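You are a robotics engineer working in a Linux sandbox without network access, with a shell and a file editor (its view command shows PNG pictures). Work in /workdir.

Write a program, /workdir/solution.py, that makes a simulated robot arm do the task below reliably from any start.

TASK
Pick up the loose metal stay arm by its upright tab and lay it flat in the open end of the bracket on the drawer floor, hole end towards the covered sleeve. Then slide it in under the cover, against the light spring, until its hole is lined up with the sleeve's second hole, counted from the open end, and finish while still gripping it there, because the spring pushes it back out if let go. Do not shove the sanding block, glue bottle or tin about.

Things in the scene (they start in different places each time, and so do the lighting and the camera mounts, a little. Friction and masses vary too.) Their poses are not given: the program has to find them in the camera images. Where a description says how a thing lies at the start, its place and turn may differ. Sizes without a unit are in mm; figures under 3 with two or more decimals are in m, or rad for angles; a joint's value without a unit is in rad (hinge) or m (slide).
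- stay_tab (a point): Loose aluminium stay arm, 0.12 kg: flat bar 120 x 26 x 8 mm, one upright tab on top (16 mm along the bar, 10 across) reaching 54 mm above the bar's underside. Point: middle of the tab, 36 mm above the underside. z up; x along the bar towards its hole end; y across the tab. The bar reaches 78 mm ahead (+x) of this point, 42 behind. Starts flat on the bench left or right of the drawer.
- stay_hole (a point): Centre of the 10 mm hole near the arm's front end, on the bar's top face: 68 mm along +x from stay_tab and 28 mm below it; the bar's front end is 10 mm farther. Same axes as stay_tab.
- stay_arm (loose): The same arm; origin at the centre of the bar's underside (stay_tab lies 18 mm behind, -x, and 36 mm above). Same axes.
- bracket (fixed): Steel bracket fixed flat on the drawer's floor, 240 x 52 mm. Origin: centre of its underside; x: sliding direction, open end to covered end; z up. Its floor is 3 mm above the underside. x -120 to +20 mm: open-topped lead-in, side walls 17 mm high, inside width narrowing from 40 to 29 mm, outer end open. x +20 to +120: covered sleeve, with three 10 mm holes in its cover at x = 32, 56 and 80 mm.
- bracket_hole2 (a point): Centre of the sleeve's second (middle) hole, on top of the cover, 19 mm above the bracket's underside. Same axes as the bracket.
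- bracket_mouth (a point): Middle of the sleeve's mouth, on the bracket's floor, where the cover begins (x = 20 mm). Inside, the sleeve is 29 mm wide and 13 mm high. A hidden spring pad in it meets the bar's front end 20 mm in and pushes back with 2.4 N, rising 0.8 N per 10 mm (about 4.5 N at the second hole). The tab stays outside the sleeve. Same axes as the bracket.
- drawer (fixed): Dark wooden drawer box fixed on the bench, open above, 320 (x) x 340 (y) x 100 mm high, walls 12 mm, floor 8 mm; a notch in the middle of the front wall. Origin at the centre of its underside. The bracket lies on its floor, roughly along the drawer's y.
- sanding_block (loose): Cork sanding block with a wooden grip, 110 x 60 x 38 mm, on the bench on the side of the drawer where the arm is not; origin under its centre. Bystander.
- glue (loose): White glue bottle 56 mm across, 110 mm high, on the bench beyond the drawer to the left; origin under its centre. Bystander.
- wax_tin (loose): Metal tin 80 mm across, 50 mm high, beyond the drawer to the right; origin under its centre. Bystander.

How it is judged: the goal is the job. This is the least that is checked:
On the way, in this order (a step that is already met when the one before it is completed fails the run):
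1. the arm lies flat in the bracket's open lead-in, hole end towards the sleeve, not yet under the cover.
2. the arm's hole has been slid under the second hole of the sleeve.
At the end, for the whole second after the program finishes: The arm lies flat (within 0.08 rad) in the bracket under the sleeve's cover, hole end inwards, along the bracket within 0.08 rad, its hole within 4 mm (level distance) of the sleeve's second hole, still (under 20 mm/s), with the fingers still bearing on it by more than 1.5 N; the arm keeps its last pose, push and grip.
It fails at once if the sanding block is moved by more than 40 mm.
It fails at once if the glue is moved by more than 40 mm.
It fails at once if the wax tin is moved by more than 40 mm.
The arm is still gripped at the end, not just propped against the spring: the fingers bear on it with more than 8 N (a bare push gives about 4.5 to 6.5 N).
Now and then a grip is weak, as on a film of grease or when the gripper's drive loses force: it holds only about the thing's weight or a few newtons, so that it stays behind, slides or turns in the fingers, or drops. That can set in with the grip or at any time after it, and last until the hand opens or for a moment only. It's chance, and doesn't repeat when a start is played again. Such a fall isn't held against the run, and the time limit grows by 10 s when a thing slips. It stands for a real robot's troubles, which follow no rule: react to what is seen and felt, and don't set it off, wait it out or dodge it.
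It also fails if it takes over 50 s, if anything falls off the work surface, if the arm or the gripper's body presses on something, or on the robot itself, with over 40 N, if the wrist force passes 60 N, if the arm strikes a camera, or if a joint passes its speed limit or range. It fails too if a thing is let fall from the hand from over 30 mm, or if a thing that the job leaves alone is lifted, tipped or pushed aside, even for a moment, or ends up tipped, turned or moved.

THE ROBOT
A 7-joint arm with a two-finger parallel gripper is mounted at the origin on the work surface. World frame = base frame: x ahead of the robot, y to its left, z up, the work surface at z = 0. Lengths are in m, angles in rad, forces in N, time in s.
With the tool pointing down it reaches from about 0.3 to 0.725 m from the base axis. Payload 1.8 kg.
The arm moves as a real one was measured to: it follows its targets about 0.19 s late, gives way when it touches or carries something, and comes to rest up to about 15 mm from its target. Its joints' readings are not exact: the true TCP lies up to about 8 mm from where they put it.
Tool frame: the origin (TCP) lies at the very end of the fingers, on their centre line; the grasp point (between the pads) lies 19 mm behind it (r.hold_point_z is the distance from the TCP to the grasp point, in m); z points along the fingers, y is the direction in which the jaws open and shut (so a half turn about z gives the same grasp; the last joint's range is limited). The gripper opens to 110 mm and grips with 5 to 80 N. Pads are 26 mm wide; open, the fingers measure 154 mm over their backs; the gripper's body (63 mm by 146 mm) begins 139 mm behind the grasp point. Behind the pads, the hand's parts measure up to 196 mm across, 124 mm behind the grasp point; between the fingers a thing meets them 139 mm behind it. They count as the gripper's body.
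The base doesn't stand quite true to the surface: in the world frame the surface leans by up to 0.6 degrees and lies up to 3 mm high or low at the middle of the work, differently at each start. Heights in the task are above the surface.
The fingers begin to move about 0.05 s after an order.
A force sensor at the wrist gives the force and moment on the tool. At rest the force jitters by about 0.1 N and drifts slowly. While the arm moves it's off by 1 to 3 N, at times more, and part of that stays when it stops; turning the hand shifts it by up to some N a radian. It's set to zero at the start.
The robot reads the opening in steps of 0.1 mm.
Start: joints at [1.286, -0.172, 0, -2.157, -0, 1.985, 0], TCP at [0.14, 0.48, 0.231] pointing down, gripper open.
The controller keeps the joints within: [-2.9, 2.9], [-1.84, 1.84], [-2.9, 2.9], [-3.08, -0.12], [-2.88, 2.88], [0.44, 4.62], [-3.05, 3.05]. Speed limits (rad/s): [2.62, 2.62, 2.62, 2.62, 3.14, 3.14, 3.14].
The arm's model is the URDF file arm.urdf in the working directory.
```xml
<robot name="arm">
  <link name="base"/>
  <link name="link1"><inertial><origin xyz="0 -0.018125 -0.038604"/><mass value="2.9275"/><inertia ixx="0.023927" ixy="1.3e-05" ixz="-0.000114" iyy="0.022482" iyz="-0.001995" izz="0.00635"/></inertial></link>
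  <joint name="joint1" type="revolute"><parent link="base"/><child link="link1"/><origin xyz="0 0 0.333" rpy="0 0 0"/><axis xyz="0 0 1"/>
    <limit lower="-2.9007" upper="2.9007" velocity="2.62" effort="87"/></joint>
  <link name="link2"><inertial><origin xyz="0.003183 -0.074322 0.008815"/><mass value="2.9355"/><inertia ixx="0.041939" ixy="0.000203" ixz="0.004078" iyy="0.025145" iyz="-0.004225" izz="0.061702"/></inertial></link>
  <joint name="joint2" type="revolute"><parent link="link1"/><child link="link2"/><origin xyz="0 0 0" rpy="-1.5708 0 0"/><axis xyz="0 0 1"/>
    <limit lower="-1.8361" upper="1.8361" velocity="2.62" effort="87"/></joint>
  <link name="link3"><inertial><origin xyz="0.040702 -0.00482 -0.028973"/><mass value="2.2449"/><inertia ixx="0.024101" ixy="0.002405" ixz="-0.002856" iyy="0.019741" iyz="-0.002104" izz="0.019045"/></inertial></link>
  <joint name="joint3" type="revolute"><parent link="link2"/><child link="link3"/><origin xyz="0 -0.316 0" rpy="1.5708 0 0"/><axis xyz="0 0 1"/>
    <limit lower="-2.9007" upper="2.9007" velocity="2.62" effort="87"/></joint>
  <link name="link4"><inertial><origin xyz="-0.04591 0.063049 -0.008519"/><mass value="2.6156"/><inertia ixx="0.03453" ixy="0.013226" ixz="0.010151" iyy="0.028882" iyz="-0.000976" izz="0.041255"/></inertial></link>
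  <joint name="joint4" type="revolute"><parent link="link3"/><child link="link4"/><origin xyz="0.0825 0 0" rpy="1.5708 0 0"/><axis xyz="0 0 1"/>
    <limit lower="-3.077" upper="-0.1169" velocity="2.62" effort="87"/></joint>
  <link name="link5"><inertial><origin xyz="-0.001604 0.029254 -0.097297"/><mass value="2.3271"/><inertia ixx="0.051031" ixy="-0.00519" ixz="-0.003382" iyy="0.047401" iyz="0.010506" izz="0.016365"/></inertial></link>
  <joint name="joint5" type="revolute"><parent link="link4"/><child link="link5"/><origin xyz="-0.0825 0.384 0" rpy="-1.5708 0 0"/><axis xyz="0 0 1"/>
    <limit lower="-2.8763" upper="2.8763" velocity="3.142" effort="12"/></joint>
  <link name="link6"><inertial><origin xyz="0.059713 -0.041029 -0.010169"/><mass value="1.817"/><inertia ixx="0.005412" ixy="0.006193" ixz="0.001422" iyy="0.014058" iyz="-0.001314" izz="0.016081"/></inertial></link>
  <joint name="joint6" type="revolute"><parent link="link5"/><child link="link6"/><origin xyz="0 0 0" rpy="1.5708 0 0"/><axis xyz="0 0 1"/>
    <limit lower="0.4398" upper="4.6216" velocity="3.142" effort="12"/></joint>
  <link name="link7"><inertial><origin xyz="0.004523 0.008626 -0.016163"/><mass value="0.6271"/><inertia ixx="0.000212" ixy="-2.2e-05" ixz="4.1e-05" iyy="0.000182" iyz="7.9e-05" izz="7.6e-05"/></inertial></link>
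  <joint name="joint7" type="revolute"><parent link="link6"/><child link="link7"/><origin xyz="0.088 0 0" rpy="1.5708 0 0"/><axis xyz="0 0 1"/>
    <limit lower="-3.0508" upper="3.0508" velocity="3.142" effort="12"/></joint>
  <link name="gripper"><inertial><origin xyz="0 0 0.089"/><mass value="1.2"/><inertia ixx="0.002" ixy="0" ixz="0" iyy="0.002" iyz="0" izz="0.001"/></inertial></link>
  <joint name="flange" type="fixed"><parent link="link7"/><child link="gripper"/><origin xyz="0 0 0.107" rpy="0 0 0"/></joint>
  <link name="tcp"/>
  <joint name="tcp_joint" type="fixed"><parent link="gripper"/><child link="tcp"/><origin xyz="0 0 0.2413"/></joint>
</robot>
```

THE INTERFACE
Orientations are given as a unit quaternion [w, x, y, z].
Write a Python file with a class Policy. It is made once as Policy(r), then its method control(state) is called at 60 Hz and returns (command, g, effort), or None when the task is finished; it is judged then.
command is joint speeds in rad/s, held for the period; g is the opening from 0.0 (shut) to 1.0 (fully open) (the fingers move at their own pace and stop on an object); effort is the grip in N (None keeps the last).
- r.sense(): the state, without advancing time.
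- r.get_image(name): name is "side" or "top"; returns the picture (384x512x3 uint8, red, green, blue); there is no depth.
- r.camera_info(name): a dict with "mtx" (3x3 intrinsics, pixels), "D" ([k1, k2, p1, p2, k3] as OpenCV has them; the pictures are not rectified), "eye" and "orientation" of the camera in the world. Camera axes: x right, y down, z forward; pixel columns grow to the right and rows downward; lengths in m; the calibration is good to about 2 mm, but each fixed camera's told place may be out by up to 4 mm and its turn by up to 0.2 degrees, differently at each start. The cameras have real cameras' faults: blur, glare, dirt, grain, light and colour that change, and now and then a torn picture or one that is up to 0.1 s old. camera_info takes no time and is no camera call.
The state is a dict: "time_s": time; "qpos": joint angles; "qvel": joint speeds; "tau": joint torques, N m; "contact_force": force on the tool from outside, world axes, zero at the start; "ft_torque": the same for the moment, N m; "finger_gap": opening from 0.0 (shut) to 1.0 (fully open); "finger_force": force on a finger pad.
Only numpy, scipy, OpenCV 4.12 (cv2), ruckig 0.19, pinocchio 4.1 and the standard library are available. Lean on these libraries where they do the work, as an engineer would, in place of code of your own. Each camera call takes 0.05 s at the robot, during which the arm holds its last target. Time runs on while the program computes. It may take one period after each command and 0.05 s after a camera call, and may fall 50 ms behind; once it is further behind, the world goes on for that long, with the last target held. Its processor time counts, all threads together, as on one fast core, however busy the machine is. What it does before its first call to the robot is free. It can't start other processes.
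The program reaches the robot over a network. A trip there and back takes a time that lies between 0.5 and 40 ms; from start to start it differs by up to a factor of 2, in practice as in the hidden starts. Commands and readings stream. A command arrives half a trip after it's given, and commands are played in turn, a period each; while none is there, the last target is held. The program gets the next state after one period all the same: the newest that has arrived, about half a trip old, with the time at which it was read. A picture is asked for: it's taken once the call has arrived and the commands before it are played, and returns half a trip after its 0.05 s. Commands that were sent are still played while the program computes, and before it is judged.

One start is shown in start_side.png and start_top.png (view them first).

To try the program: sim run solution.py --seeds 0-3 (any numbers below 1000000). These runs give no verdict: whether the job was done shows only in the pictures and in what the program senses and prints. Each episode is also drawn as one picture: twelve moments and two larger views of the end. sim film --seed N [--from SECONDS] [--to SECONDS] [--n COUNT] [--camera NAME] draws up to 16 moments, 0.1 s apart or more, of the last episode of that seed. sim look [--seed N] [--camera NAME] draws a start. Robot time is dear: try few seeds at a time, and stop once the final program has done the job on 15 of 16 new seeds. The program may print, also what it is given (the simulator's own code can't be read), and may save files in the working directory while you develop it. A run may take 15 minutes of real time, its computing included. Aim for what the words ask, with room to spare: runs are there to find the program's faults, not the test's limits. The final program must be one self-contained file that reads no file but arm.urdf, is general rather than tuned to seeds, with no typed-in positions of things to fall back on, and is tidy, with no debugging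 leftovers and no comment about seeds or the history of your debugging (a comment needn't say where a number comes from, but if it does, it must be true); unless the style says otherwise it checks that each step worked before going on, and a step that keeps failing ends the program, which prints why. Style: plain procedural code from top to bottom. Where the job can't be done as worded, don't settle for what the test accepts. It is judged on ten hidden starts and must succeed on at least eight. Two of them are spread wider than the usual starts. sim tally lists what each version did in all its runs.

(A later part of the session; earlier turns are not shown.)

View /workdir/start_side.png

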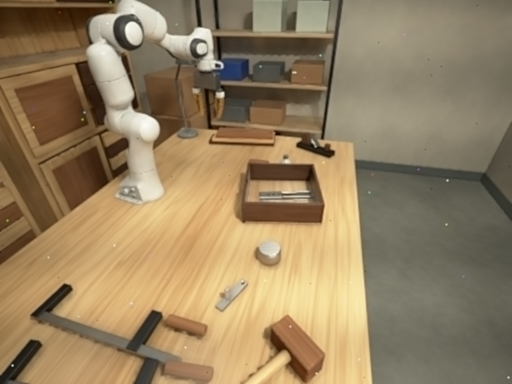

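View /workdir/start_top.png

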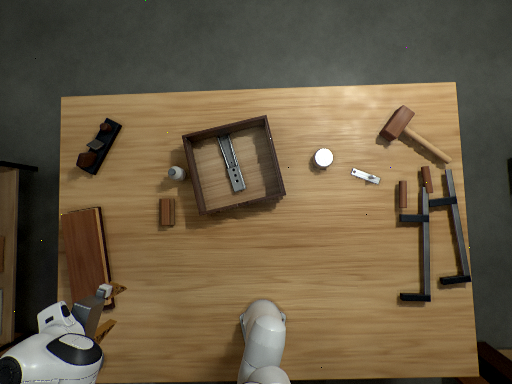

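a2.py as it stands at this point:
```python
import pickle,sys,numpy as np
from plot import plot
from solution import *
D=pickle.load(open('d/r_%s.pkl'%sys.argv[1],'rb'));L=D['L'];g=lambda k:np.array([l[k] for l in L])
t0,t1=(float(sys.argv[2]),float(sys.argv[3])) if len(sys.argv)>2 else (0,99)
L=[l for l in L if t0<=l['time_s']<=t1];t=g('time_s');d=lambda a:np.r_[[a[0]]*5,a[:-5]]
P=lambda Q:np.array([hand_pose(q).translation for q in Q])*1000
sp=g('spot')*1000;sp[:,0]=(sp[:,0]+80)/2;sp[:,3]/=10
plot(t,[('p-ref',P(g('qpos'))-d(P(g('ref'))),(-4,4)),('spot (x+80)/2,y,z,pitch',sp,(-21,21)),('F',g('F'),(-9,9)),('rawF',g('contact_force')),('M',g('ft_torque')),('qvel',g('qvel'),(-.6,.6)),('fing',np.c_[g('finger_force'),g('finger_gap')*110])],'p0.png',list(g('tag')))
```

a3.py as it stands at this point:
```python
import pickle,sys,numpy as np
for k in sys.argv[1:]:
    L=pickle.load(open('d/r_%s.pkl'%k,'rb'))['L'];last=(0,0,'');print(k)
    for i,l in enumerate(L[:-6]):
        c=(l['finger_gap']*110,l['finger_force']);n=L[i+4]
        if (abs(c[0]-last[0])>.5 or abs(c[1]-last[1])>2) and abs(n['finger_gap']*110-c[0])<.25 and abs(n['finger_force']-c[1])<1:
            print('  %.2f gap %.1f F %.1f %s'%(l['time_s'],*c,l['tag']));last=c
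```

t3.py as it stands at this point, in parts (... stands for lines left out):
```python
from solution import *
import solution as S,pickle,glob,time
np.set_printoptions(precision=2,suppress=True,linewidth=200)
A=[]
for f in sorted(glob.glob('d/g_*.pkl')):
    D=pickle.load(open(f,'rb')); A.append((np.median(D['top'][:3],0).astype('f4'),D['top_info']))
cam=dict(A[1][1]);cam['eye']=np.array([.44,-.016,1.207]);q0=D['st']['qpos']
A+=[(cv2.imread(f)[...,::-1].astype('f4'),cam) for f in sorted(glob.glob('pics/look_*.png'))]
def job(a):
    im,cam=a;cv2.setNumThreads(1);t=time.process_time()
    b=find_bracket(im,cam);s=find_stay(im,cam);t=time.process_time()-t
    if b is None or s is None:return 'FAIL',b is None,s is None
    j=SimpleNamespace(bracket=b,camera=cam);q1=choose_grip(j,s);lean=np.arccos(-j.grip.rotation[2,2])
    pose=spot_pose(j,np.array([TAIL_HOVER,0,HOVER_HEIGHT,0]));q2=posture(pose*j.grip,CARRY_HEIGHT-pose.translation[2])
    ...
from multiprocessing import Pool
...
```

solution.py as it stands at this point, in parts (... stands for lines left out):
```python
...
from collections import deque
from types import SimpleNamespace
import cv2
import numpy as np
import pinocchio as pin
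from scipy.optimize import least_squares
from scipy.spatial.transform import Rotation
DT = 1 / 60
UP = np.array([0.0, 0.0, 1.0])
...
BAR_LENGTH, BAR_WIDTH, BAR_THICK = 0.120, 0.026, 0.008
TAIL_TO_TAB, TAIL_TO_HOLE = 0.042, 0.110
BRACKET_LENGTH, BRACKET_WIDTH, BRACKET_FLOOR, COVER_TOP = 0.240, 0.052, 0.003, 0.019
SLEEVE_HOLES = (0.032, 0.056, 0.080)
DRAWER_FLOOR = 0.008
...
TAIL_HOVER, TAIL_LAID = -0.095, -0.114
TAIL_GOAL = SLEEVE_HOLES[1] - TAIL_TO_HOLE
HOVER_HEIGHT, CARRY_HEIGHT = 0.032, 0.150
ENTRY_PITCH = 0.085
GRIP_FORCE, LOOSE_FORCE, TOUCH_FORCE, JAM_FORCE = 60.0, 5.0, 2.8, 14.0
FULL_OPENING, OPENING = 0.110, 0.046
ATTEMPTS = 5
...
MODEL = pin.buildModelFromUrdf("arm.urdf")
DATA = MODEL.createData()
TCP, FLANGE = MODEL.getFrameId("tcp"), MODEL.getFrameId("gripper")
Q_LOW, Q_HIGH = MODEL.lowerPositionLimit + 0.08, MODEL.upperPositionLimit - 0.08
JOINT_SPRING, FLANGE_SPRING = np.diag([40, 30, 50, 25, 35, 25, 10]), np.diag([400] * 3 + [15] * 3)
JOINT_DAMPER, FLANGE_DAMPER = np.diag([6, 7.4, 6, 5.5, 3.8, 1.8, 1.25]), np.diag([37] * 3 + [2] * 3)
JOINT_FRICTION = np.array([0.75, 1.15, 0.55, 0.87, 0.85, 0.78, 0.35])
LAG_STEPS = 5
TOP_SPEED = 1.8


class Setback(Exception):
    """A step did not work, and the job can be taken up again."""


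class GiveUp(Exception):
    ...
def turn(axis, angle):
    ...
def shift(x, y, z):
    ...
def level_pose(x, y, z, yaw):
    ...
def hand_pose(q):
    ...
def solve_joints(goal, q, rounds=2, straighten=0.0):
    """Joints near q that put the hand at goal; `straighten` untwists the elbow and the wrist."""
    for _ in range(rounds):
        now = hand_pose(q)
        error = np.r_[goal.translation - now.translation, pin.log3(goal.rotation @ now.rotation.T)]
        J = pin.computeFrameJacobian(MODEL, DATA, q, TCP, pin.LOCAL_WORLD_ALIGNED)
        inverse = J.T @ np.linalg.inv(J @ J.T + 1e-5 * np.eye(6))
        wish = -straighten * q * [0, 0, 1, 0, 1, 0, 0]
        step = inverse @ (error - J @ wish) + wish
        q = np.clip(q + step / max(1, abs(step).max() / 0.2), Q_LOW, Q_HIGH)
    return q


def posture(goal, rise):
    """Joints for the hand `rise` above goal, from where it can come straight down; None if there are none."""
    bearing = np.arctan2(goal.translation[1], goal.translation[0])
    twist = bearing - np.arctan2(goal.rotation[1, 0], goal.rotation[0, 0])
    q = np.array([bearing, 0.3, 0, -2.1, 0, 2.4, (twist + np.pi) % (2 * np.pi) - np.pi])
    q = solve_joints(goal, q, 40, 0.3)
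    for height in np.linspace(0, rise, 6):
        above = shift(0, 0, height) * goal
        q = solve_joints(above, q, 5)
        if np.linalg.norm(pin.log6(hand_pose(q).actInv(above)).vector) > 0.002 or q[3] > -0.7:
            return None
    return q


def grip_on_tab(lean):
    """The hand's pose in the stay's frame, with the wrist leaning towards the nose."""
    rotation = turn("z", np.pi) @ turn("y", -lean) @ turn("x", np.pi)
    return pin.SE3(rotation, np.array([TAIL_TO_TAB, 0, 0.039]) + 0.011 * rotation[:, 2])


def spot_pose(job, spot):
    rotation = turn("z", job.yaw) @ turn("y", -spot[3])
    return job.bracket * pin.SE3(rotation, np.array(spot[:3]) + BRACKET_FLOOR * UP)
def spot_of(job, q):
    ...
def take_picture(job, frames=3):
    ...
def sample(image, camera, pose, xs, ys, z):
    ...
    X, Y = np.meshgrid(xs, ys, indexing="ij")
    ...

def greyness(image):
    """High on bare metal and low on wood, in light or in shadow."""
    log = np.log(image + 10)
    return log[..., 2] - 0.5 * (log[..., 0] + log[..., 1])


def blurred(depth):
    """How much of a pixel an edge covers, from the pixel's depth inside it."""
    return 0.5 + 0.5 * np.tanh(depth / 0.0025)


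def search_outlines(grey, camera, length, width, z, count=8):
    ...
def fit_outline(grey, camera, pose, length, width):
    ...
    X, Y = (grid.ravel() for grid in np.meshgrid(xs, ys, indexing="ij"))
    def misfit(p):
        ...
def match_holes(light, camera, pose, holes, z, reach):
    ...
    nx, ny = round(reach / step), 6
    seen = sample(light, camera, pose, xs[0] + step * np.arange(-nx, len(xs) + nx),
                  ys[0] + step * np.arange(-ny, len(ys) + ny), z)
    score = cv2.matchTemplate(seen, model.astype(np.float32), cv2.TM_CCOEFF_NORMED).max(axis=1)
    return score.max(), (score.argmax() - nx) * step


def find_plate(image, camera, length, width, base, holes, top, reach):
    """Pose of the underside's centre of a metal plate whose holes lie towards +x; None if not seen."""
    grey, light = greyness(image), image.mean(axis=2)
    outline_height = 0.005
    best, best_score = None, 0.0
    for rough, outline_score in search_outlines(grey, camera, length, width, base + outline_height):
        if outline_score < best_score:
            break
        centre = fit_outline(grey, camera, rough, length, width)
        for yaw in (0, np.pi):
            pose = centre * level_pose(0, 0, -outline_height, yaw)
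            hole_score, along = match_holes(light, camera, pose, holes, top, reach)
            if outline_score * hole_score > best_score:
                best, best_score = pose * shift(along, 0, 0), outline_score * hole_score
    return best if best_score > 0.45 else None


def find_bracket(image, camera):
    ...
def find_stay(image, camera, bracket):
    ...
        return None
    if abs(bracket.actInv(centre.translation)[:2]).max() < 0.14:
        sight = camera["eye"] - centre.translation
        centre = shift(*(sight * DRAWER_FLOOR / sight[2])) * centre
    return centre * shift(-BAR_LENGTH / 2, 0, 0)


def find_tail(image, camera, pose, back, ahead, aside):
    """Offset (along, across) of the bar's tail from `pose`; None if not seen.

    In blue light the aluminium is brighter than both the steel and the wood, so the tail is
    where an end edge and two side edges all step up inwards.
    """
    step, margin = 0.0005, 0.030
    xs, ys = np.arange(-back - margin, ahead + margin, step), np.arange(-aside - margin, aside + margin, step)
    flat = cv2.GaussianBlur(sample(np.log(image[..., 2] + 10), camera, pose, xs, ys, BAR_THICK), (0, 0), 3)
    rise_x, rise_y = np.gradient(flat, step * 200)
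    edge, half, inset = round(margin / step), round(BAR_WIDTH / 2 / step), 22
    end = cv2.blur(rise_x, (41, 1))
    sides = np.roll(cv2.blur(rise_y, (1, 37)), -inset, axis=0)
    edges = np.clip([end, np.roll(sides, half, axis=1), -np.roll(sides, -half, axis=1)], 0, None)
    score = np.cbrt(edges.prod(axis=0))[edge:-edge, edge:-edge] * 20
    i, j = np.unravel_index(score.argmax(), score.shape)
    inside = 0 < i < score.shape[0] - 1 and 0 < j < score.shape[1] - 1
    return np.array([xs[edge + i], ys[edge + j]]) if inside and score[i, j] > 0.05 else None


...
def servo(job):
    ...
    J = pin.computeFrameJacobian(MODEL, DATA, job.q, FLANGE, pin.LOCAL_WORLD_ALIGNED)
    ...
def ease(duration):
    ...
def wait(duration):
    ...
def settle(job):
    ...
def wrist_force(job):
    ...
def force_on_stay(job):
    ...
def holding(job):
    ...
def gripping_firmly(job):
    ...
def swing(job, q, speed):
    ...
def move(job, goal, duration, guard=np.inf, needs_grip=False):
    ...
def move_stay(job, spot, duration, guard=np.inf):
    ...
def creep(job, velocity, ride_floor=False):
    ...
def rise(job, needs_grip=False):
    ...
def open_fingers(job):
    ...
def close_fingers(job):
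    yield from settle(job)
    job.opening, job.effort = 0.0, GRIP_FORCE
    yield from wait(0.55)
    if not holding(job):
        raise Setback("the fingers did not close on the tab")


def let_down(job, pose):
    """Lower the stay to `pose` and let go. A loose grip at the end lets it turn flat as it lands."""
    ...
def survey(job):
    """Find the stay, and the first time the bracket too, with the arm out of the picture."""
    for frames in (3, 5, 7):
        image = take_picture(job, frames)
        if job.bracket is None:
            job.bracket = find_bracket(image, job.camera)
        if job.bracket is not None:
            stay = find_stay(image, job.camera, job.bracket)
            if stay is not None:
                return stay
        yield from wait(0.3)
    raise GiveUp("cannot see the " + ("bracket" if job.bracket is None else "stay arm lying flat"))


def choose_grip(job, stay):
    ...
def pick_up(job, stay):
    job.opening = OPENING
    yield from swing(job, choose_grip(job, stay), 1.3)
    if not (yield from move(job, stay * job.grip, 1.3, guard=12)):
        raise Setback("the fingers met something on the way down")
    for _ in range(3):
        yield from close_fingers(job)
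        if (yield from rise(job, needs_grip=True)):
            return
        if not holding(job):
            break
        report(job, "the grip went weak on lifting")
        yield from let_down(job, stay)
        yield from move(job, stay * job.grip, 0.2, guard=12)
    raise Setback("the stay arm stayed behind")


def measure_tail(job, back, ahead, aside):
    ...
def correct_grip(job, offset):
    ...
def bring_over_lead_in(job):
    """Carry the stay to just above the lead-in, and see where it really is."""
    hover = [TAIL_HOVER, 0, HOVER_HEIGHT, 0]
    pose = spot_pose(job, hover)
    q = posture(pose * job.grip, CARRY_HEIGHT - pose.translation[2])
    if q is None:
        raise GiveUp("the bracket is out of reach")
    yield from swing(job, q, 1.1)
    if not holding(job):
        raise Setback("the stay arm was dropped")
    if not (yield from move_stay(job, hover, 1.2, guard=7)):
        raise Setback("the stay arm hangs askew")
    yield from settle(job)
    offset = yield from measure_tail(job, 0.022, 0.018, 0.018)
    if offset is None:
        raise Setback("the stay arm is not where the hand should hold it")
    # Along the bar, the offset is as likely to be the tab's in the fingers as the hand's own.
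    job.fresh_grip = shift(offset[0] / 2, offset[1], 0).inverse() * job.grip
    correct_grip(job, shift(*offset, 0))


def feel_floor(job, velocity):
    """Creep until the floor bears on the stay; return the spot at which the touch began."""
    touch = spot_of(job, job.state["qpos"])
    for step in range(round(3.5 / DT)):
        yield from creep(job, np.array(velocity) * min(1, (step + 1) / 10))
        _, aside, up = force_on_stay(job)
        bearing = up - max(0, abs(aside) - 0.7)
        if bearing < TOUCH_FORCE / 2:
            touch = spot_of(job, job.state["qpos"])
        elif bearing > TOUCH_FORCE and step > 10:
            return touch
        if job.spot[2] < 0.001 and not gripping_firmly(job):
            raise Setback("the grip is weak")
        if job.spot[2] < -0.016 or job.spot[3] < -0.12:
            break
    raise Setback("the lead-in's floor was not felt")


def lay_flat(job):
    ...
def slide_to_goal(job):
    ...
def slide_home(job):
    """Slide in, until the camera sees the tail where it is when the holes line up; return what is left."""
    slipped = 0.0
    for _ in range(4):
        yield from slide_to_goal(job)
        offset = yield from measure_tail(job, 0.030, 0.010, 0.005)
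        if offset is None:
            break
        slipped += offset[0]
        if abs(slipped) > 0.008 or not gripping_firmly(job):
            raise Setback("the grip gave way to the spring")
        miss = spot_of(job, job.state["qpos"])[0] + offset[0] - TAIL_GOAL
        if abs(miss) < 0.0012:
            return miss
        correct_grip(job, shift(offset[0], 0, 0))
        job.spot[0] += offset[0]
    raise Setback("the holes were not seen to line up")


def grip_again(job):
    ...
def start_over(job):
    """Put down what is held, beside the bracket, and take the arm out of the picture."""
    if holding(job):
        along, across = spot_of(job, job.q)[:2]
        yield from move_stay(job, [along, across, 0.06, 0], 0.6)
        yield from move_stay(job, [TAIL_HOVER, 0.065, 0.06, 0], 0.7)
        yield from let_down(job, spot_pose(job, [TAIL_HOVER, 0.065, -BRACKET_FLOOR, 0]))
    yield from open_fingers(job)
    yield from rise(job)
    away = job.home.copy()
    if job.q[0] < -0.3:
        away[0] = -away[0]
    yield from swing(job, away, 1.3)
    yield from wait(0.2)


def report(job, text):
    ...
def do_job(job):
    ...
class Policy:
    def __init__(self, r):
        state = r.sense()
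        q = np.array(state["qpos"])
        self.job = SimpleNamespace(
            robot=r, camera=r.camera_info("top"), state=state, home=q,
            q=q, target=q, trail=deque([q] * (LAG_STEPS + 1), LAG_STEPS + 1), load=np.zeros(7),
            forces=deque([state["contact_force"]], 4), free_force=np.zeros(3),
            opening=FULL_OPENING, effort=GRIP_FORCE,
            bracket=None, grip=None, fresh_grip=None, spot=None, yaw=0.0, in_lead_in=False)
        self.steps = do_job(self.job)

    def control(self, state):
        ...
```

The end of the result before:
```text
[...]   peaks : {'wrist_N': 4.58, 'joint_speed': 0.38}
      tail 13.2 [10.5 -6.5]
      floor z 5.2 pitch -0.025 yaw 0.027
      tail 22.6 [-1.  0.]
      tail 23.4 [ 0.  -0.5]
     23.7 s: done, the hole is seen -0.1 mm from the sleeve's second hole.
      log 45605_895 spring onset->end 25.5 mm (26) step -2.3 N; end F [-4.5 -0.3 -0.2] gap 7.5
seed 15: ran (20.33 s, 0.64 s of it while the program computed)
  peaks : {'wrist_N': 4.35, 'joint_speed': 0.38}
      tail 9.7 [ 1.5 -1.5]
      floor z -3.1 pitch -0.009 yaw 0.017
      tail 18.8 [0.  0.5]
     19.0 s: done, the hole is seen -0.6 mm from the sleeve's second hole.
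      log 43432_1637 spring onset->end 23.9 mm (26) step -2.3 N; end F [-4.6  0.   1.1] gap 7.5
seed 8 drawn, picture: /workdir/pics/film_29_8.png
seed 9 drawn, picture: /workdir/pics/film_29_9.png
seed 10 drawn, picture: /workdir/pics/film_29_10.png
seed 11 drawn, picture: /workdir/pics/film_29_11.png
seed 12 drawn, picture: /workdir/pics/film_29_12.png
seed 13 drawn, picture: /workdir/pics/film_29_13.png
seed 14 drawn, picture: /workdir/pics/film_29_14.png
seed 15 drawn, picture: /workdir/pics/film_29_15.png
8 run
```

```bash
cd /workdir; python3 a2.py 46637_85 4 30; cp p0.png p1.png; python3 a2.py 47514_2443 11 30; python3 a3.py 46637_85
```

View /workdir/p1.png

View /workdir/p0.png

```text
46637_85
  1.12 gap 46.2 F 0.0 pick_/swing
  4.64 gap 7.5 F 60.0 pick_/close
  14.02 gap 8.7 F 11.8 lay_f/feel_
  16.42 gap 45.7 F 0.0 grip_/let_d
  18.25 gap 6.0 F 60.0 grip_/close
```

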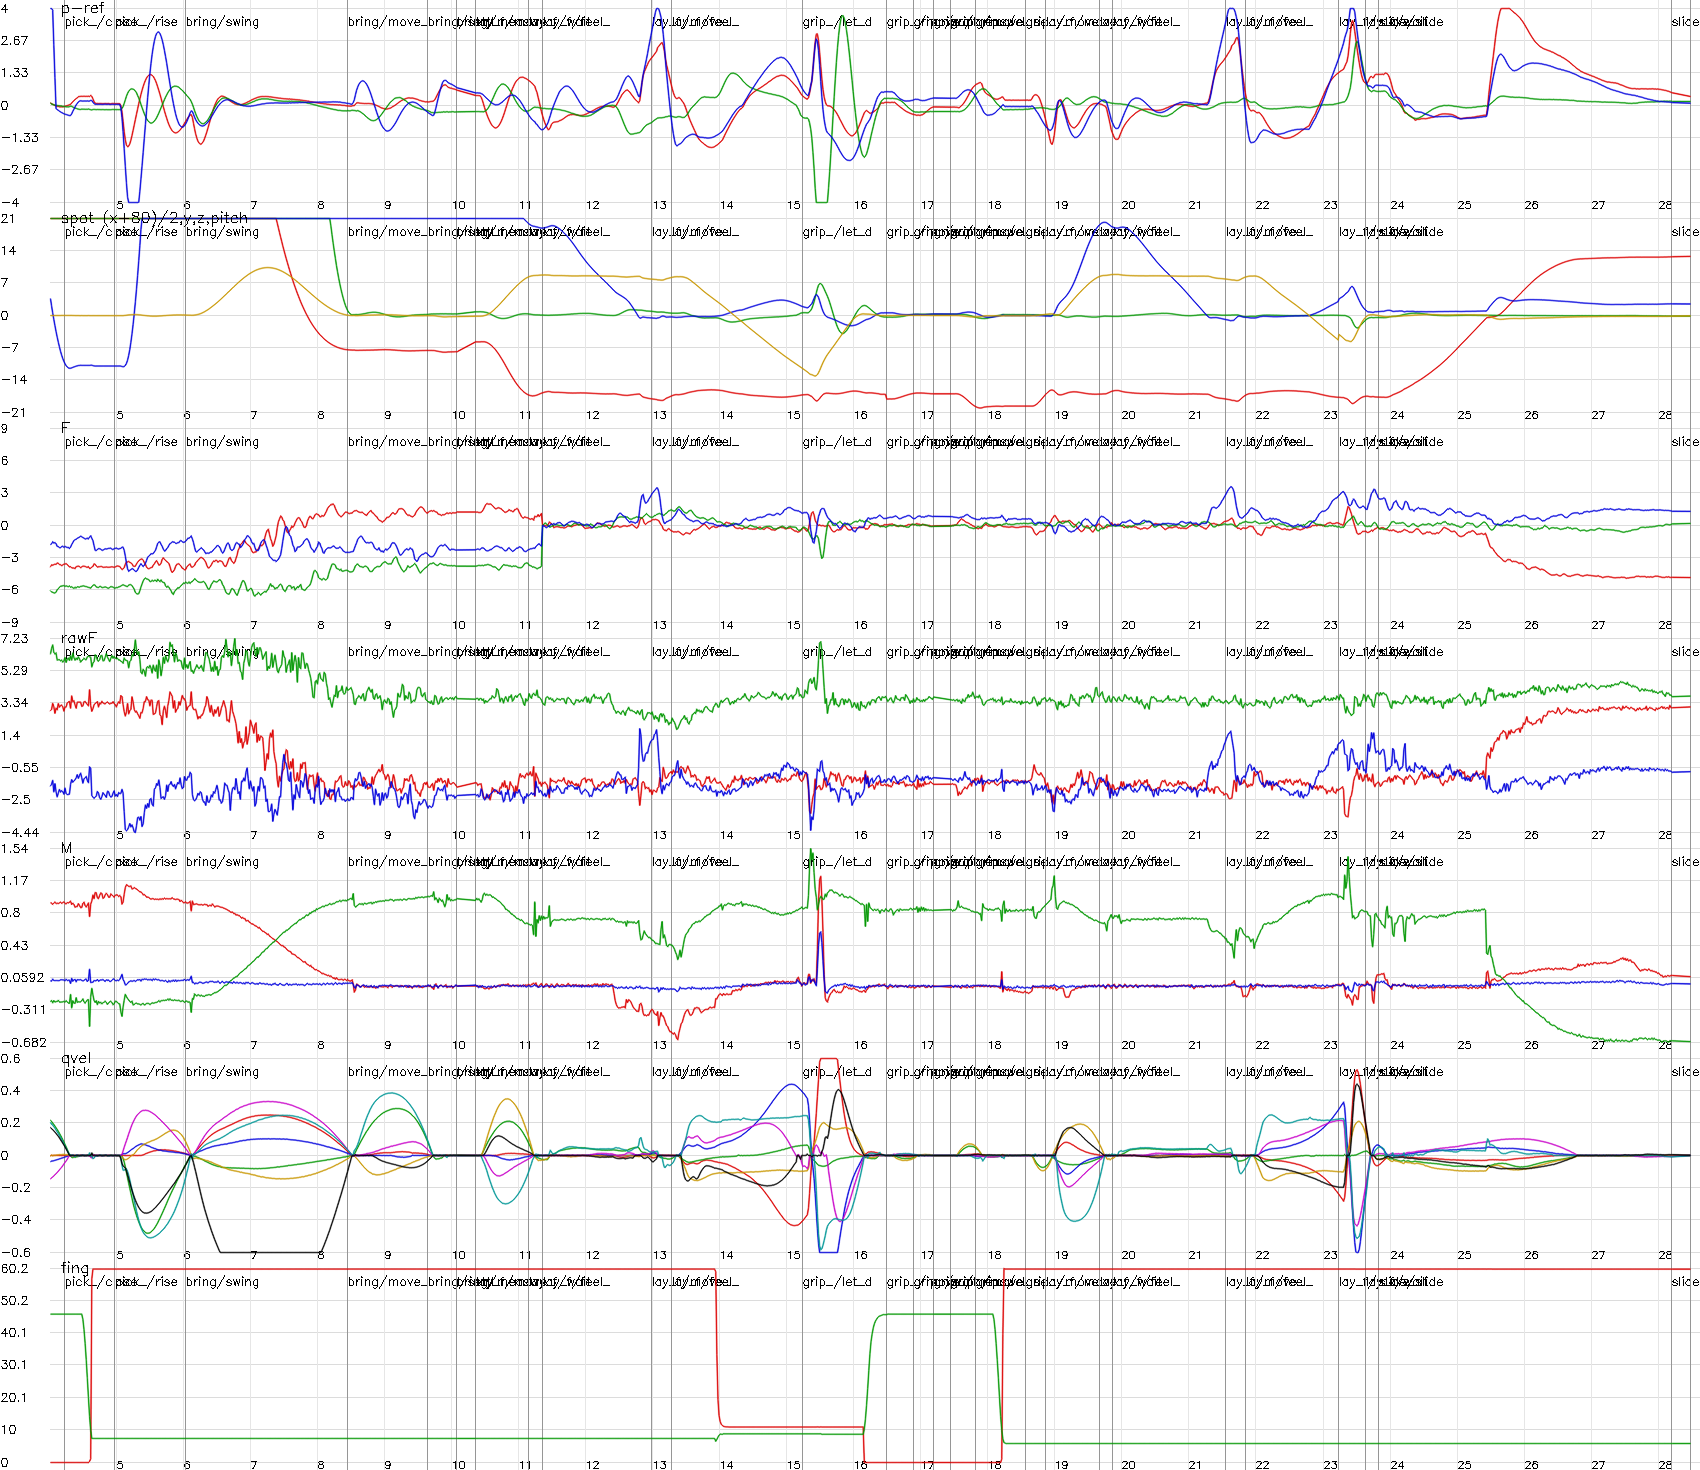

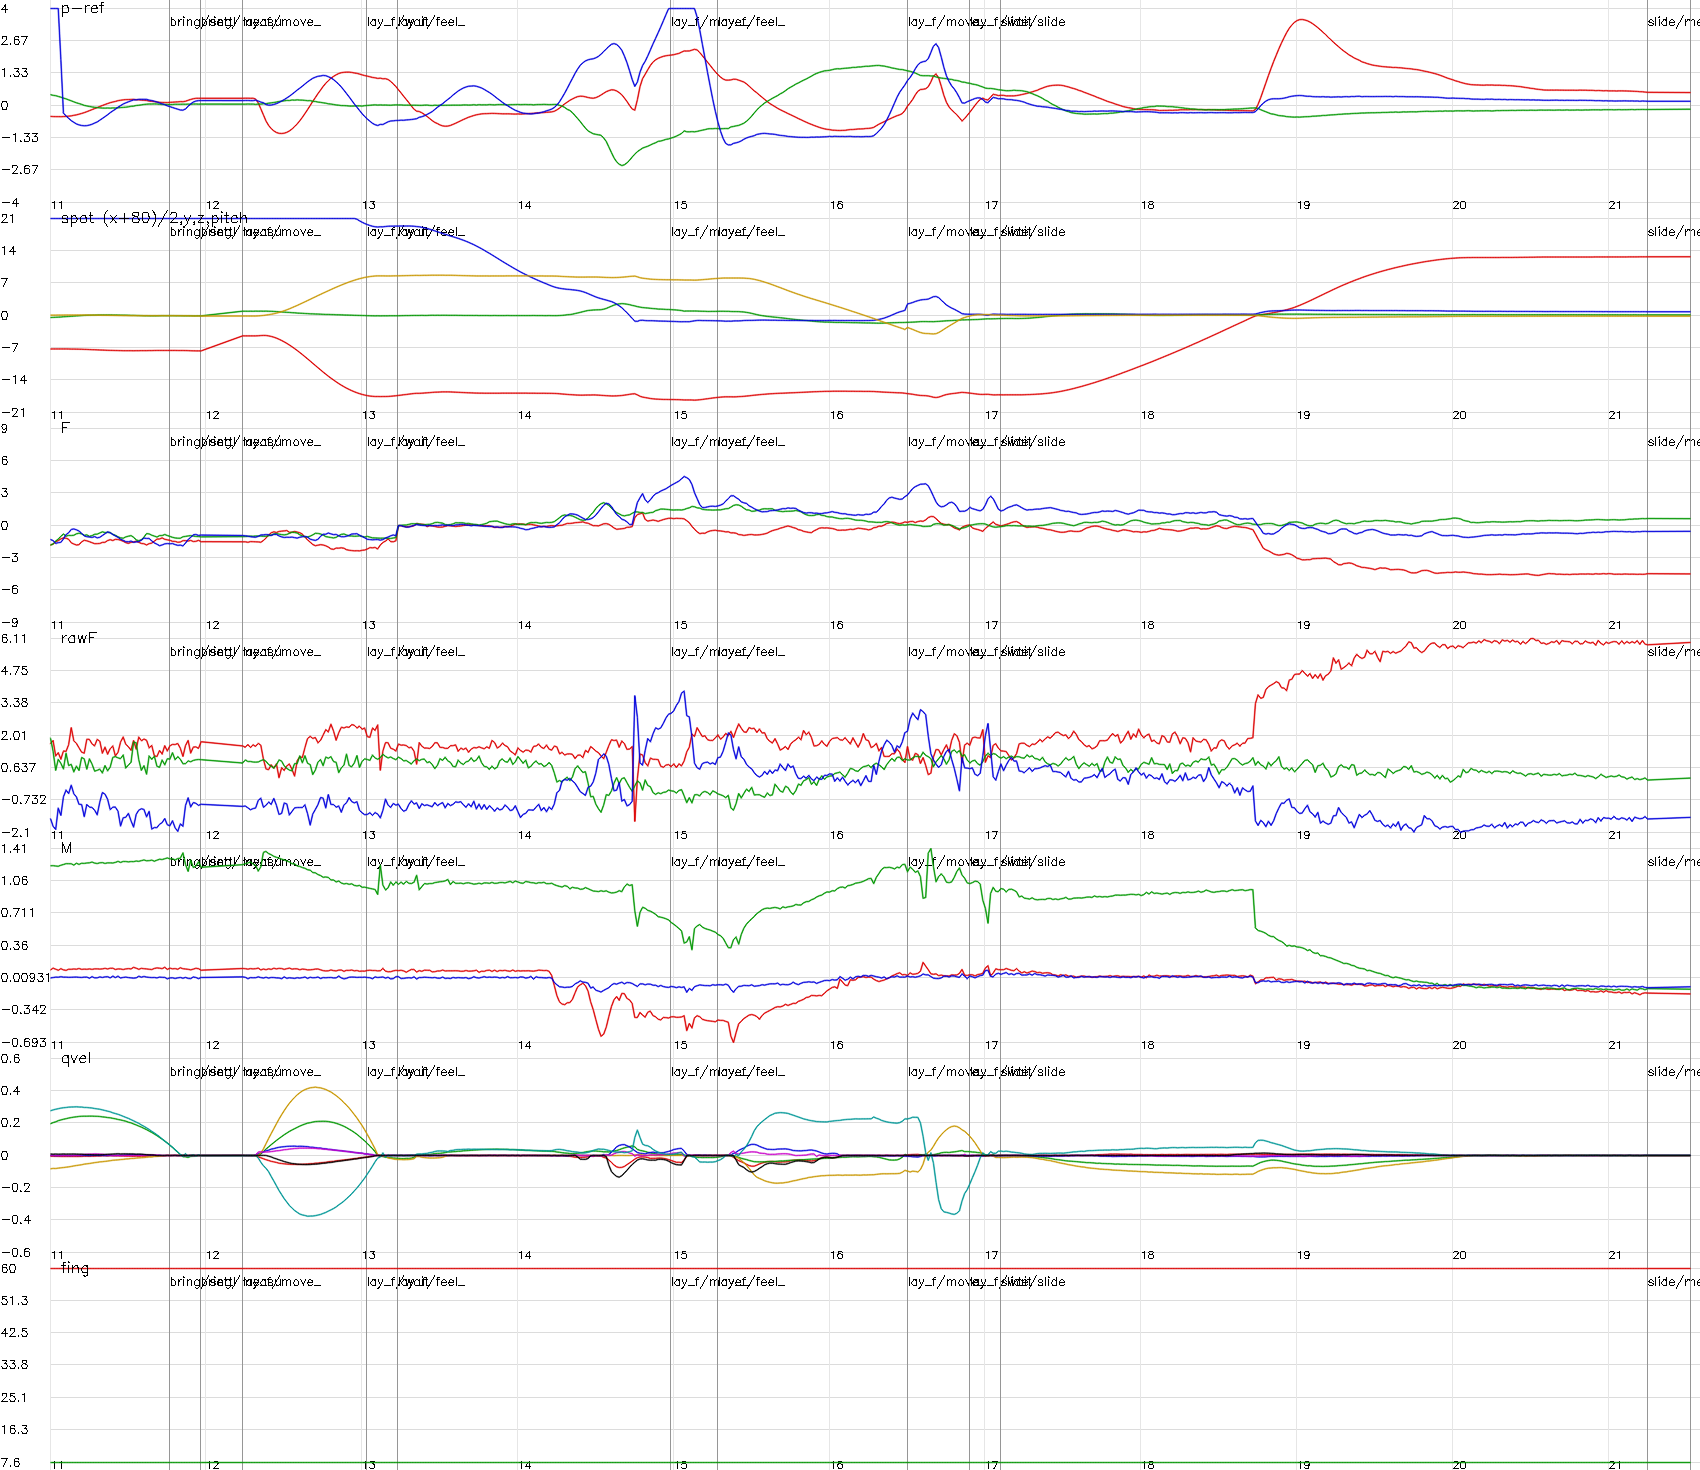

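```bash
cd /workdir; python3 - <<'E'
s=open('solution.py').read()
def rep(a,b):
    global s
    assert a in s,a
    s=s.replace(a,b)
a=s.index('def find_plate');b=s.index('def find_tail')
s=s[:a]+'''def find_plate(image, outlines, camera, length, width, base, holes, top, reach):
    """Pose of the underside's centre of a plate whose holes lie towards +x; None if not seen.

    `outlines` are maps of the picture, in one of which the plate stands out bright.
    """
    light, outline_height = image.mean(axis=2), 0.005
    best, best_score = None, 0.52
    for outline in outlines:
        for rough, outline_score in search_outlines(outline, camera, length, width, base + outline_height):
            if outline_score < best_score:
                break
            centre = fit_outline(outline, camera, rough, length, width)
            for yaw in (0, np.pi):
                pose = centre * level_pose(0, 0, -outline_height, yaw)
                hole_score, along = match_holes(light, camera, pose, holes, top, reach)
                if outline_score * hole_score > best_score:
                    best, best_score = pose * shift(along, 0, 0), outline_score * hole_score
    return best


def find_bracket(image, camera):
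    return find_plate(image, [greyness(image)], camera, BRACKET_LENGTH, BRACKET_WIDTH, DRAWER_FLOOR,
                      SLEEVE_HOLES, COVER_TOP, 0.010)


def find_stay(image, first_image, camera, bracket):
    """The stay's pose. Once dropped it may lie on the bracket, where only the change in the picture shows it."""
    outlines = [greyness(image)]
    if image is not first_image:
        outlines.append(blueness(image) - blueness(first_image))
    centre = find_plate(image, outlines, camera, BAR_LENGTH, BAR_WIDTH, 0.0,
                        [TAIL_TO_HOLE - BAR_LENGTH / 2], BAR_THICK, 0.003)
    if centre is None:
        return None
    along, across = abs(bracket.actInv(centre.translation)[:2])
    if max(along, across) < 0.14:
        height = DRAWER_FLOOR + (COVER_TOP / 2 if across < BRACKET_WIDTH / 2 else 0)
        sight = camera["eye"] - centre.translation
        centre = shift(*(sight * height / sight[2])) * centre
    return centre * shift(-BAR_LENGTH / 2, 0, 0)


'''+s[b:]
rep('''def blurred(depth)''','''def blueness(image):
    """Higher on the aluminium than on the steel or the wood."""
    return np.log(image[..., 2] + 10)


def blurred(depth)''')
rep("sample(np.log(image[..., 2] + 10), camera","sample(blueness(image), camera")
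rep('''    In blue light the aluminium is brighter than both the steel and the wood, so the tail is
    where an end edge and two side edges all step up inwards.
''','''    The tail is where an end edge and two side edges all step up inwards.
''')
rep('''            job.bracket = find_bracket(image, job.camera)
''','''            job.bracket, job.first_image = find_bracket(image, job.camera), image
''')
rep("find_stay(image, job.camera, job.bracket)","find_stay(image, job.first_image, job.camera, job.bracket)")
rep("bracket=None, grip","first_image=None, bracket=None, grip")
rep('''        if job.spot[2] < 0.001 and not gripping_firmly(job):
            raise Setback("the grip is weak")
''','''        if not holding(job):
            raise Setback("the stay arm was dropped")
        landed = job.spot[2] < 0.001 or job.spot[3] < ENTRY_PITCH
        if landed and not gripping_firmly(job):
            raise Setback("the grip is weak")
''')
rep('''    if offset is None:
        raise Setback("the stay arm is not where''','''    if offset is None or not holding(job):
        raise Setback("the stay arm is not where''')
open('solution.py','w').write(s)
E
cat > t4.py <<'E'
from solution import *
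import solution as S,pickle,glob,time
np.set_printoptions(precision=2,suppress=True,linewidth=200)
A=[]
for f in sorted(glob.glob('d/r_*.pkl')):
    D=pickle.load(open(f,'rb')); A.append((D['I'][0]['top'],D['cam']))
cam=dict(A[1][1]);cam=pickle.load(open(sorted(glob.glob('d/g_*.pkl'))[1],'rb'))['top_info'];cam['eye']=np.array([.44,-.016,1.207])
A+=[(cv2.imread(f)[...,::-1].astype('f4'),cam) for f in sorted(glob.glob('pics/look_*.png'))]
def scores(im,cam,L,W,base,holes,top,reach):
    g=greyness(im);o=[]
    for r,s in search_outlines(g,cam,L,W,base+.005):
        c=fit_outline(g,cam,r,L,W);o.append((s*max(match_holes(im.mean(2),cam,c*level_pose(0,0,-.005,y),holes,top,reach)[0] for y in(0,np.pi)),s,*c.translation[:2]))
    return np.array(sorted(o)[::-1][:2]).ravel()
def job(a):
    cv2.setNumThreads(1);return scores(*a,.12,.026,0,[.05],.008,.003),scores(*a,.24,.052,.008,SLEEVE_HOLES,.019,.01)[[0,4]]
def reach(i):
    rg=np.random.default_rng(i);b=level_pose(rg.uniform(.40,.73),rg.uniform(-.2,.2),.008,np.pi+rg.uniform(-.5,.5))
    while 1:
        s=level_pose(rg.uniform(.28,.63),rg.choice([-1,1])*rg.uniform(.24,.56),0,rg.uniform(.7,3.5))
        if np.linalg.norm(s.translation)<.725:break
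    s=s*shift(-.042,0,0)
    j=SimpleNamespace(bracket=b,camera=cam,yaw=0);d=(b.translation[:2],pin.rpy.matrixToRpy(b.rotation)[2:],s.translation[:2],pin.rpy.matrixToRpy(s.rotation)[2:])
    try:q1=choose_grip(j,s)
    except GiveUp:return 'nopick',d
    lean=np.arccos(-j.grip.rotation[2,2]);sight=b.actInv(cam['eye'])-[TAIL_HOVER,0,0];want=np.arctan2(sight[0],sight[2])+.27
    pose=spot_pose(j,[TAIL_HOVER,0,HOVER_HEIGHT,0]);q=posture(pose*j.grip,CARRY_HEIGHT-pose.translation[2])
    if q is None:return 'nopost',d
    for sp in([TAIL_HOVER,0,.09,0],[TAIL_HOVER,0,.032,0],[TAIL_LAID,0,.02,.085],[TAIL_LAID,0,0,.085],[TAIL_LAID,0,0,-.06],[TAIL_GOAL,0,0,0]):
        G=spot_pose(j,sp)*j.grip;q=solve_joints(G,q,12)
        if np.linalg.norm(pin.log6(hand_pose(q).actInv(G)).vector)>.001:return 'noslide',d,q
    if want-lean>.1:return 'lean %.2f'%(want-lean),d
from multiprocessing import Pool
P=Pool(4);R=P.map(job,A)
print('bar best min',sorted(r[0][0] for r in R)[:6]);print('bar 2nd max');[print(r[0]) for r in sorted(R,key=lambda r:-r[0][4])[:6]]
print('br',np.sort([r[1][0] for r in R])[:5],np.sort([r[1][1] for r in R])[-5:])
for r in P.map(reach,range(300)):
    if r:print(r[0],*r[1],*r[2:])
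E
export OMP_NUM_THREADS=1 OPENBLAS_NUM_THREADS=1; python3 t4.py
```

```text
bar best min [np.float64(0.6877745728059637), np.float64(0.7157141672880698), np.float64(0.7715222909623449), np.float64(0.7946255429983466), np.float64(0.7958688106635847), np.float64(0.796738209149801)]
bar 2nd max
[ 0.69  0.95  0.57 -0.36  0.5   0.77  0.49  0.15]
[ 0.81  0.95  0.39 -0.27  0.49  0.77  0.2  -0.66]
[ 0.91  0.94  0.45 -0.35  0.48  0.75  0.26  0.66]
[0.72 0.77 0.53 0.43 0.47 0.76 0.4  0.66]
[0.8  0.96 0.4  0.34 0.47 0.67 0.78 0.19]
[ 0.9   0.94  0.34  0.32  0.45  0.69  0.62 -0.1 ]
br [0.75 0.76 0.78 0.78 0.78] [0.57 0.58 0.58 0.59 0.6 ]
lean 0.16 [0.63 0.13] [2.99] [ 0.33 -0.3 ] [2.71]
lean 0.32 [0.7  0.08] [2.71] [0.48 0.48] [0.99]
lean 0.20 [0.56 0.14] [-2.97] [0.48 0.42] [1.06]
nopick [ 0.6  -0.17] [2.99] [0.37 0.48] [0.8]
nopick [0.64 0.09] [-3.09] [0.43 0.42] [0.96]
lean 0.28 [0.72 0.09] [-2.82] [ 0.36 -0.28] [2.28]
nopick [ 0.55 -0.17] [2.95] [0.39 0.36] [0.73]
nopick [0.54 0.19] [-3.14] [0.3  0.35] [1.05]
nopick [ 0.56 -0.06] [-2.93] [0.49 0.37] [0.72]
lean 0.12 [0.5  0.13] [3.] [0.49 0.43] [1.29]
nopick [0.47 0.01] [3.] [0.38 0.27] [0.77]
lean 0.12 [ 0.69 -0.03] [-2.91] [0.58 0.21] [0.92]
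lean 0.12 [0.73 0.01] [3.13] [0.47 0.37] [1.12]
nopick [ 0.47 -0.06] [-2.9] [0.4  0.37] [0.9]
lean 0.32 [0.6  0.01] [-3.] [0.49 0.47] [1.03]
nopick [ 0.53 -0.12] [2.99] [0.3  0.37] [1.05]
nopick [0.57 0.05] [3.1] [0.36 0.41] [0.88]
lean 0.20 [ 0.63 -0.05] [2.67] [0.5  0.37] [0.87]
```

```bash
cd /workdir; python3 - <<'E'
s=open('solution.py').read()
def rep(a,b):
    global s
    assert a in s,a
    s=s.replace(a,b)
rep('''    """Joints near q that put the hand at goal; `straighten` untwists the elbow and the wrist."""''','''    """Joints near q that put the hand at goal, sparing those near a limit; `straighten` untwists elbow and wrist."""''')
rep('''        inverse = J.T @ np.linalg.inv(J @ J.T + 1e-5 * np.eye(6))
''','''        freedom = np.clip(np.minimum(q - Q_LOW, Q_HIGH - q) / 0.15, 0.01, 1)[:, None]
        inverse = freedom * J.T @ np.linalg.inv(J @ (freedom * J.T) + 1e-5 * np.eye(6))
''')
a=s.index('def posture');b=s.index('def grip_on_tab')
s=s[:a]+'''def posture(goal, rise):
    """Joints for the hand `rise` above goal, from where it can come straight down; None if there are none."""
    bearing = np.arctan2(goal.translation[1], goal.translation[0])
    twist = (bearing - np.arctan2(goal.rotation[1, 0], goal.rotation[0, 0]) + np.pi) % (2 * np.pi) - np.pi
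    for elbow, last in ((0, twist), (0.8, twist), (-0.8, twist), (0.8, -twist), (-0.8, -twist)):
        q = np.array([bearing - elbow, 0.3, elbow, -2.1, 0, 2.4, np.clip(last, -2.7, 2.7)])
        q = solve_joints(goal, q, 30, 0.0 if elbow else 0.3)
        for height in np.linspace(0, rise, 6):
            above = shift(0, 0, height) * goal
            q = solve_joints(above, q, 5)
            if np.linalg.norm(pin.log6(hand_pose(q).actInv(above)).vector) > 0.002 or q[3] > -0.7:
                break
        else:
            return q
    return None


'''+s[b:]
open('solution.py','w').write(s)
t=open('t4.py').read().replace("R=P.map(job,A)","R=P.map(job,A[:1])").replace("    if want-lean>.1","""    for a,bq,sp in((np.array([1.286,-.172,0,-2.157,0,1.985,0]),q1,1.3),(solve_joints(shift(0,0,.03)*hand_pose(q1),q1,5),posture(pose*j.grip,CARRY_HEIGHT-pose.translation[2]),1.1)):
        j.q=a;Q=[a]+[j.q for _ in swing(j,bq,sp)];v=abs(np.diff(Q,axis=0)).max()*60;low=min((hand_pose(x)*j.grip.inverse()*np.array([k,0,0]))[2] for x in Q[::5] for k in(0,.12))
        if v>1.5 or (sp==1.1 and low<.125) or len(Q)>270:return 'swing v%.2f low %.3f T%.1f'%(v,low,len(Q)/60),d,q1
    if abs(q1[2])>1.0:return 'elbow',d,q1
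    if want-lean>.1""")
open('t4.py','w').write(t)
E
export OMP_NUM_THREADS=1 OPENBLAS_NUM_THREADS=1; python3 t4.py | tail -n +5
```

```text
elbow [ 0.58 -0.06] [3.01] [ 0.45 -0.46] [2.59] [-1.94 -0.14  1.11 -2.43  0.66  2.76 -0.82]
elbow [0.69 0.14] [-2.83] [ 0.4  -0.57] [2.42] [-2.28  0.18  1.27 -2.4   0.06  3.   -0.4 ]
elbow [0.66 0.04] [-2.93] [ 0.32 -0.59] [1.89] [ 0.27  0.   -1.34 -2.43 -0.45  2.93  0.61]
swing v16.41 low 0.017 T2.5 [ 0.7  -0.17] [2.91] [ 0.53 -0.29] [2.46] [ 1.55  0.5  -1.84 -2.62  1.08  2.89 -0.52]
swing v2.86 low 0.141 T3.9 [0.53 0.04] [-3.13] [0.45 0.45] [1.29] [ 0.91  0.92 -0.07 -0.75 -0.09  1.36  2.71]
elbow [0.6  0.03] [-3.12] [ 0.29 -0.59] [1.81] [-0.05 -0.06 -1.05 -2.42 -0.53  2.83  0.69]
swing v7.54 low 0.145 T3.6 [0.7  0.08] [2.71] [0.48 0.48] [0.99] [ 0.82  0.92 -0.   -0.73 -0.03  1.47  2.97]
swing v1.02 low 0.137 T4.5 [ 0.54 -0.15] [-3.13] [0.38 0.34] [1.56] [ 1.02  0.35 -0.11 -1.71 -0.22  1.71  2.56]
lean 0.20 [0.56 0.14] [-2.97] [0.48 0.42] [1.06]
swing v1.01 low 0.137 T4.8 [ 0.7  -0.17] [-2.72] [0.31 0.24] [2.04] [ 1.1  -0.13 -0.04 -2.36 -0.43  1.91  2.38]
swing v13.57 low 0.057 T2.5 [ 0.64 -0.19] [2.68] [ 0.52 -0.34] [2.49] [ 1.51  0.34 -1.93 -2.59  0.91  2.94 -0.56]
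lean 0.12 [ 0.6  -0.17] [2.99] [0.37 0.48] [0.8]
lean 0.12 [0.64 0.09] [-3.09] [0.43 0.42] [0.96]
elbow [0.63 0.04] [-3.1] [ 0.6 -0.3] [2.45] [ 0.7  -0.01 -1.16 -2.41 -0.46  2.87  0.65]
swing v3.73 low 0.115 T2.9 [0.72 0.09] [-2.82] [ 0.36 -0.28] [2.28] [ 0.94 -0.81 -0.98 -2.83  1.67  4.21 -1.28]
elbow [ 0.68 -0.18] [2.89] [ 0.53 -0.45] [2.22] [ 0.52  0.16 -1.19 -2.39 -0.12  3.    0.41]
swing v1.04 low 0.136 T5.0 [ 0.53 -0.11] [-2.74] [0.4  0.49] [1.5] [ 1.05  0.85 -0.08 -0.87 -0.11  1.42  2.62]
swing v1.03 low 0.134 T5.2 [ 0.6  -0.09] [-2.77] [0.35 0.42] [1.46] [ 1.09  0.56 -0.09 -1.37 -0.14  1.53  2.71]
swing v6.93 low 0.023 T5.0 [0.61 0.02] [-2.9] [ 0.39 -0.46] [2.51] [-2.82  0.63  1.8  -2.55 -1.02  2.68  0.39]
swing v1.04 low 0.134 T5.0 [ 0.56 -0.06] [-2.93] [0.49 0.37] [0.72] [ 0.85  0.93 -0.42 -0.77  0.28  1.3   2.97]
lean 0.12 [0.5  0.13] [3.] [0.49 0.43] [1.29]
elbow [0.72 0.11] [-3.05] [0.67 0.28] [3.11] [ 1.55  0.3  -1.07 -2.24 -0.2   2.88  0.78]
swing v20.91 low 0.083 T2.8 [ 0.64 -0.13] [-2.94] [ 0.38 -0.49] [1.92] [ 1.33  0.24 -2.16 -2.56  0.    2.87  0.42]
swing v1.04 low 0.138 T5.2 [ 0.41 -0.17] [-2.86] [0.37 0.26] [1.17] [ 0.77  0.11 -0.04 -2.02 -0.12  1.86  2.76]
swing v4.73 low 0.137 T4.5 [ 0.69 -0.03] [-2.91] [0.58 0.21] [0.92] [ 0.52  0.92 -0.09 -0.76 -0.12  1.3   2.67]
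lean 0.12 [0.73 0.01] [3.13] [0.47 0.37] [1.12]
elbow [ 0.55 -0.05] [2.85] [ 0.51 -0.3 ] [2.47] [ 0.56 -0.44 -1.11 -2.56 -0.97  2.62  0.87]
swing v19.27 low 0.134 T5.0 [ 0.69 -0.13] [-2.75] [0.39 0.47] [1.57] [ 1.11  0.95 -0.13 -0.74 -0.16  1.25  2.57]
swing v1.03 low 0.135 T4.9 [ 0.6  -0.03] [-2.64] [0.37 0.49] [1.82] [ 1.22  0.74 -0.15 -1.1  -0.2   1.48  2.43]
swing v1.04 low 0.136 T5.1 [ 0.47 -0.06] [-2.9] [0.4  0.37] [0.9] [ 0.93  0.57 -0.21 -1.35  0.05  1.55  2.97]
swing v17.40 low 0.095 T2.8 [0.65 0.1 ] [-3.04] [ 0.5  -0.38] [2.14] [ 1.56  0.2  -2.13 -2.54 -0.27  2.9   0.72]
lean 0.32 [0.6  0.01] [-3.] [0.49 0.47] [1.03]
swing v1.02 low 0.136 T4.7 [0.51 0.03] [-2.76] [0.35 0.44] [1.64] [ 1.16  0.55 -0.11 -1.39 -0.17  1.59  2.59]
swing v1.02 low 0.138 T4.6 [ 0.47 -0.02] [-2.73] [0.37 0.31] [1.63] [ 0.99  0.19 -0.09 -1.93 -0.24  1.83  2.5 ]
elbow [ 0.59 -0.05] [-2.82] [ 0.31 -0.52] [2.24] [-2.14 -0.39  1.14 -2.54  0.95  2.67 -0.85]
swing v1.04 low 0.138 T5.4 [ 0.41 -0.1 ] [-2.68] [0.29 0.49] [1.39] [ 1.14  0.52 -0.04 -1.41 -0.07  1.65  2.86]
swing v1.02 low 0.136 T4.6 [ 0.53 -0.12] [2.99] [0.3  0.37] [1.05] [ 1.14  0.41 -0.25 -1.61  0.03  1.58  2.97]
lean 0.20 [ 0.63 -0.05] [2.67] [0.5  0.37] [0.87]
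```

```bash
cd /workdir; python3 - <<'E'
s=open('solution.py').read()
def rep(a,b):
    global s
    assert a in s,a
    s=s.replace(a,b)
a=s.index('def posture');b=s.index('def grip_on_tab')
s=s[:a]+'''def posture(goal, rise):
    """The least twisted joints for the hand `rise` above goal, from where it can come straight down; or None."""
    bearing = np.arctan2(goal.translation[1], goal.translation[0])
    twist = (bearing - np.arctan2(goal.rotation[1, 0], goal.rotation[0, 0]) + np.pi) % (2 * np.pi) - np.pi
    best, least = None, np.inf
    for elbow, wrist in ((0, 0), (0, 1), (0, -1), (0.7, 0), (-0.7, 0)):
        q = np.array([bearing - elbow, 0.3, elbow, -2.1, wrist, 2.4, np.clip(twist - wrist, -2.7, 2.7)])
        q = low = solve_joints(goal, q, 25, 0.0 if elbow else 0.2)
        for height in np.linspace(0, rise, 6):
            above = shift(0, 0, height) * goal
            q = solve_joints(above, q, 4)
            if np.linalg.norm(pin.log6(hand_pose(q).actInv(above)).vector) > 0.002 or q[3] > -0.7:
                break
        else:
            cost = TWIST_COST @ q ** 2 + abs(q - low).max()
            if cost < least and abs(q[2]) < 1.2:
                best, least = q, cost
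    return best


'''+s[b:]
rep("wish = -straighten * q * [0, 0, 1, 0, 1, 0, 0]","wish = -straighten * TWIST_COST * q")
rep("TOP_SPEED = 1.8","TOP_SPEED = 2.1\nSWING_SPEEDS = np.array([1.2, 1.2, 1.2, 1.2, 1.6, 1.6, 1.6])\nTWIST_COST = np.array([0, 0, 1, 0, 0.4, 0, 0])")
a=s.index('def swing');b=s.index('def move(')
s=s[:a]+'''def swing(job, q):
    """Move in joint space, raising the shoulder as far as it takes to keep the hand from sagging."""
    start = job.q
    heights = [hand_pose(end).translation[2] for end in (start, q)]
    lift = np.array([0, -1, 0, 0, 0, -1, 0])
    for u in ease(0.4 + 1.5 * (abs(q - start) / SWING_SPEEDS).max()):
        between = start + (q - start) * u
        height, lifted = (hand_pose(between + angle * lift).translation[2] for angle in (0, 0.1))
        sag = np.interp(u, [0, 1], heights) - height
        job.q = between + lift * 0.1 * sag / max(lifted - height, 0.02)
        yield


'''+s[b:]
rep("choose_grip(job, stay), 1.3)","choose_grip(job, stay))");rep("swing(job, q, 1.1)","swing(job, q)");rep("swing(job, away, 1.3)","swing(job, away)")
open('solution.py','w').write(s)
t=open('t4.py').read().replace("swing(j,bq,sp)","swing(j,bq)").replace("v>1.5","v>1.7").replace("range(300)","range(500)").replace("    try:q1=choose_grip(j,s)","    t0=time.process_time()\n    try:q1=choose_grip(j,s)").replace("    lean=np.arccos","    if time.process_time()-t0>.3:print('slow',time.process_time()-t0)\n    lean=np.arccos")
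open('t4.py','w').write(t)
E
export OMP_NUM_THREADS=1 OPENBLAS_NUM_THREADS=1; python3 t4.py | tail -n +5
```

```text
lean 0.32 [0.7  0.08] [2.71] [0.48 0.48] [0.99]
lean 0.20 [0.56 0.14] [-2.97] [0.48 0.42] [1.06]
lean 0.12 [ 0.6  -0.17] [2.99] [0.37 0.48] [0.8]
lean 0.12 [0.64 0.09] [-3.09] [0.43 0.42] [0.96]
swing v1.98 low 0.121 T2.5 [0.72 0.09] [-2.82] [ 0.36 -0.28] [2.28] [ 0.94 -0.81 -0.98 -2.83  1.67  4.21 -1.28]
lean 0.12 [0.5  0.13] [3.] [0.49 0.43] [1.29]
lean 0.12 [ 0.69 -0.03] [-2.91] [0.58 0.21] [0.92]
lean 0.12 [0.73 0.01] [3.13] [0.47 0.37] [1.12]
lean 0.32 [0.6  0.01] [-3.] [0.49 0.47] [1.03]
lean 0.20 [ 0.63 -0.05] [2.67] [0.5  0.37] [0.87]
lean 0.12 [ 0.71 -0.12] [-2.66] [0.54 0.31] [1.]
lean 0.24 [0.5  0.16] [-2.71] [0.57 0.39] [1.38]
lean 0.16 [0.71 0.17] [-3.14] [0.35 0.49] [1.26]
lean 0.16 [0.51 0.03] [2.81] [0.48 0.44] [1.01]
lean 0.20 [0.62 0.08] [-3.08] [0.43 0.47] [1.03]
lean 0.28 [ 0.69 -0.12] [-2.94] [0.57 0.36] [1.21]
lean 0.24 [0.68 0.07] [-2.9] [0.54 0.41] [1.64]
lean 0.32 [0.72 0.02] [-2.72] [0.49 0.47] [1.49]
lean 0.16 [ 0.72 -0.17] [3.01] [0.55 0.3 ] [1.27]
lean 0.20 [ 0.69 -0.02] [3.04] [0.42 0.45] [1.2]
lean 0.12 [0.6  0.14] [-3.] [0.45 0.39] [0.72]
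```

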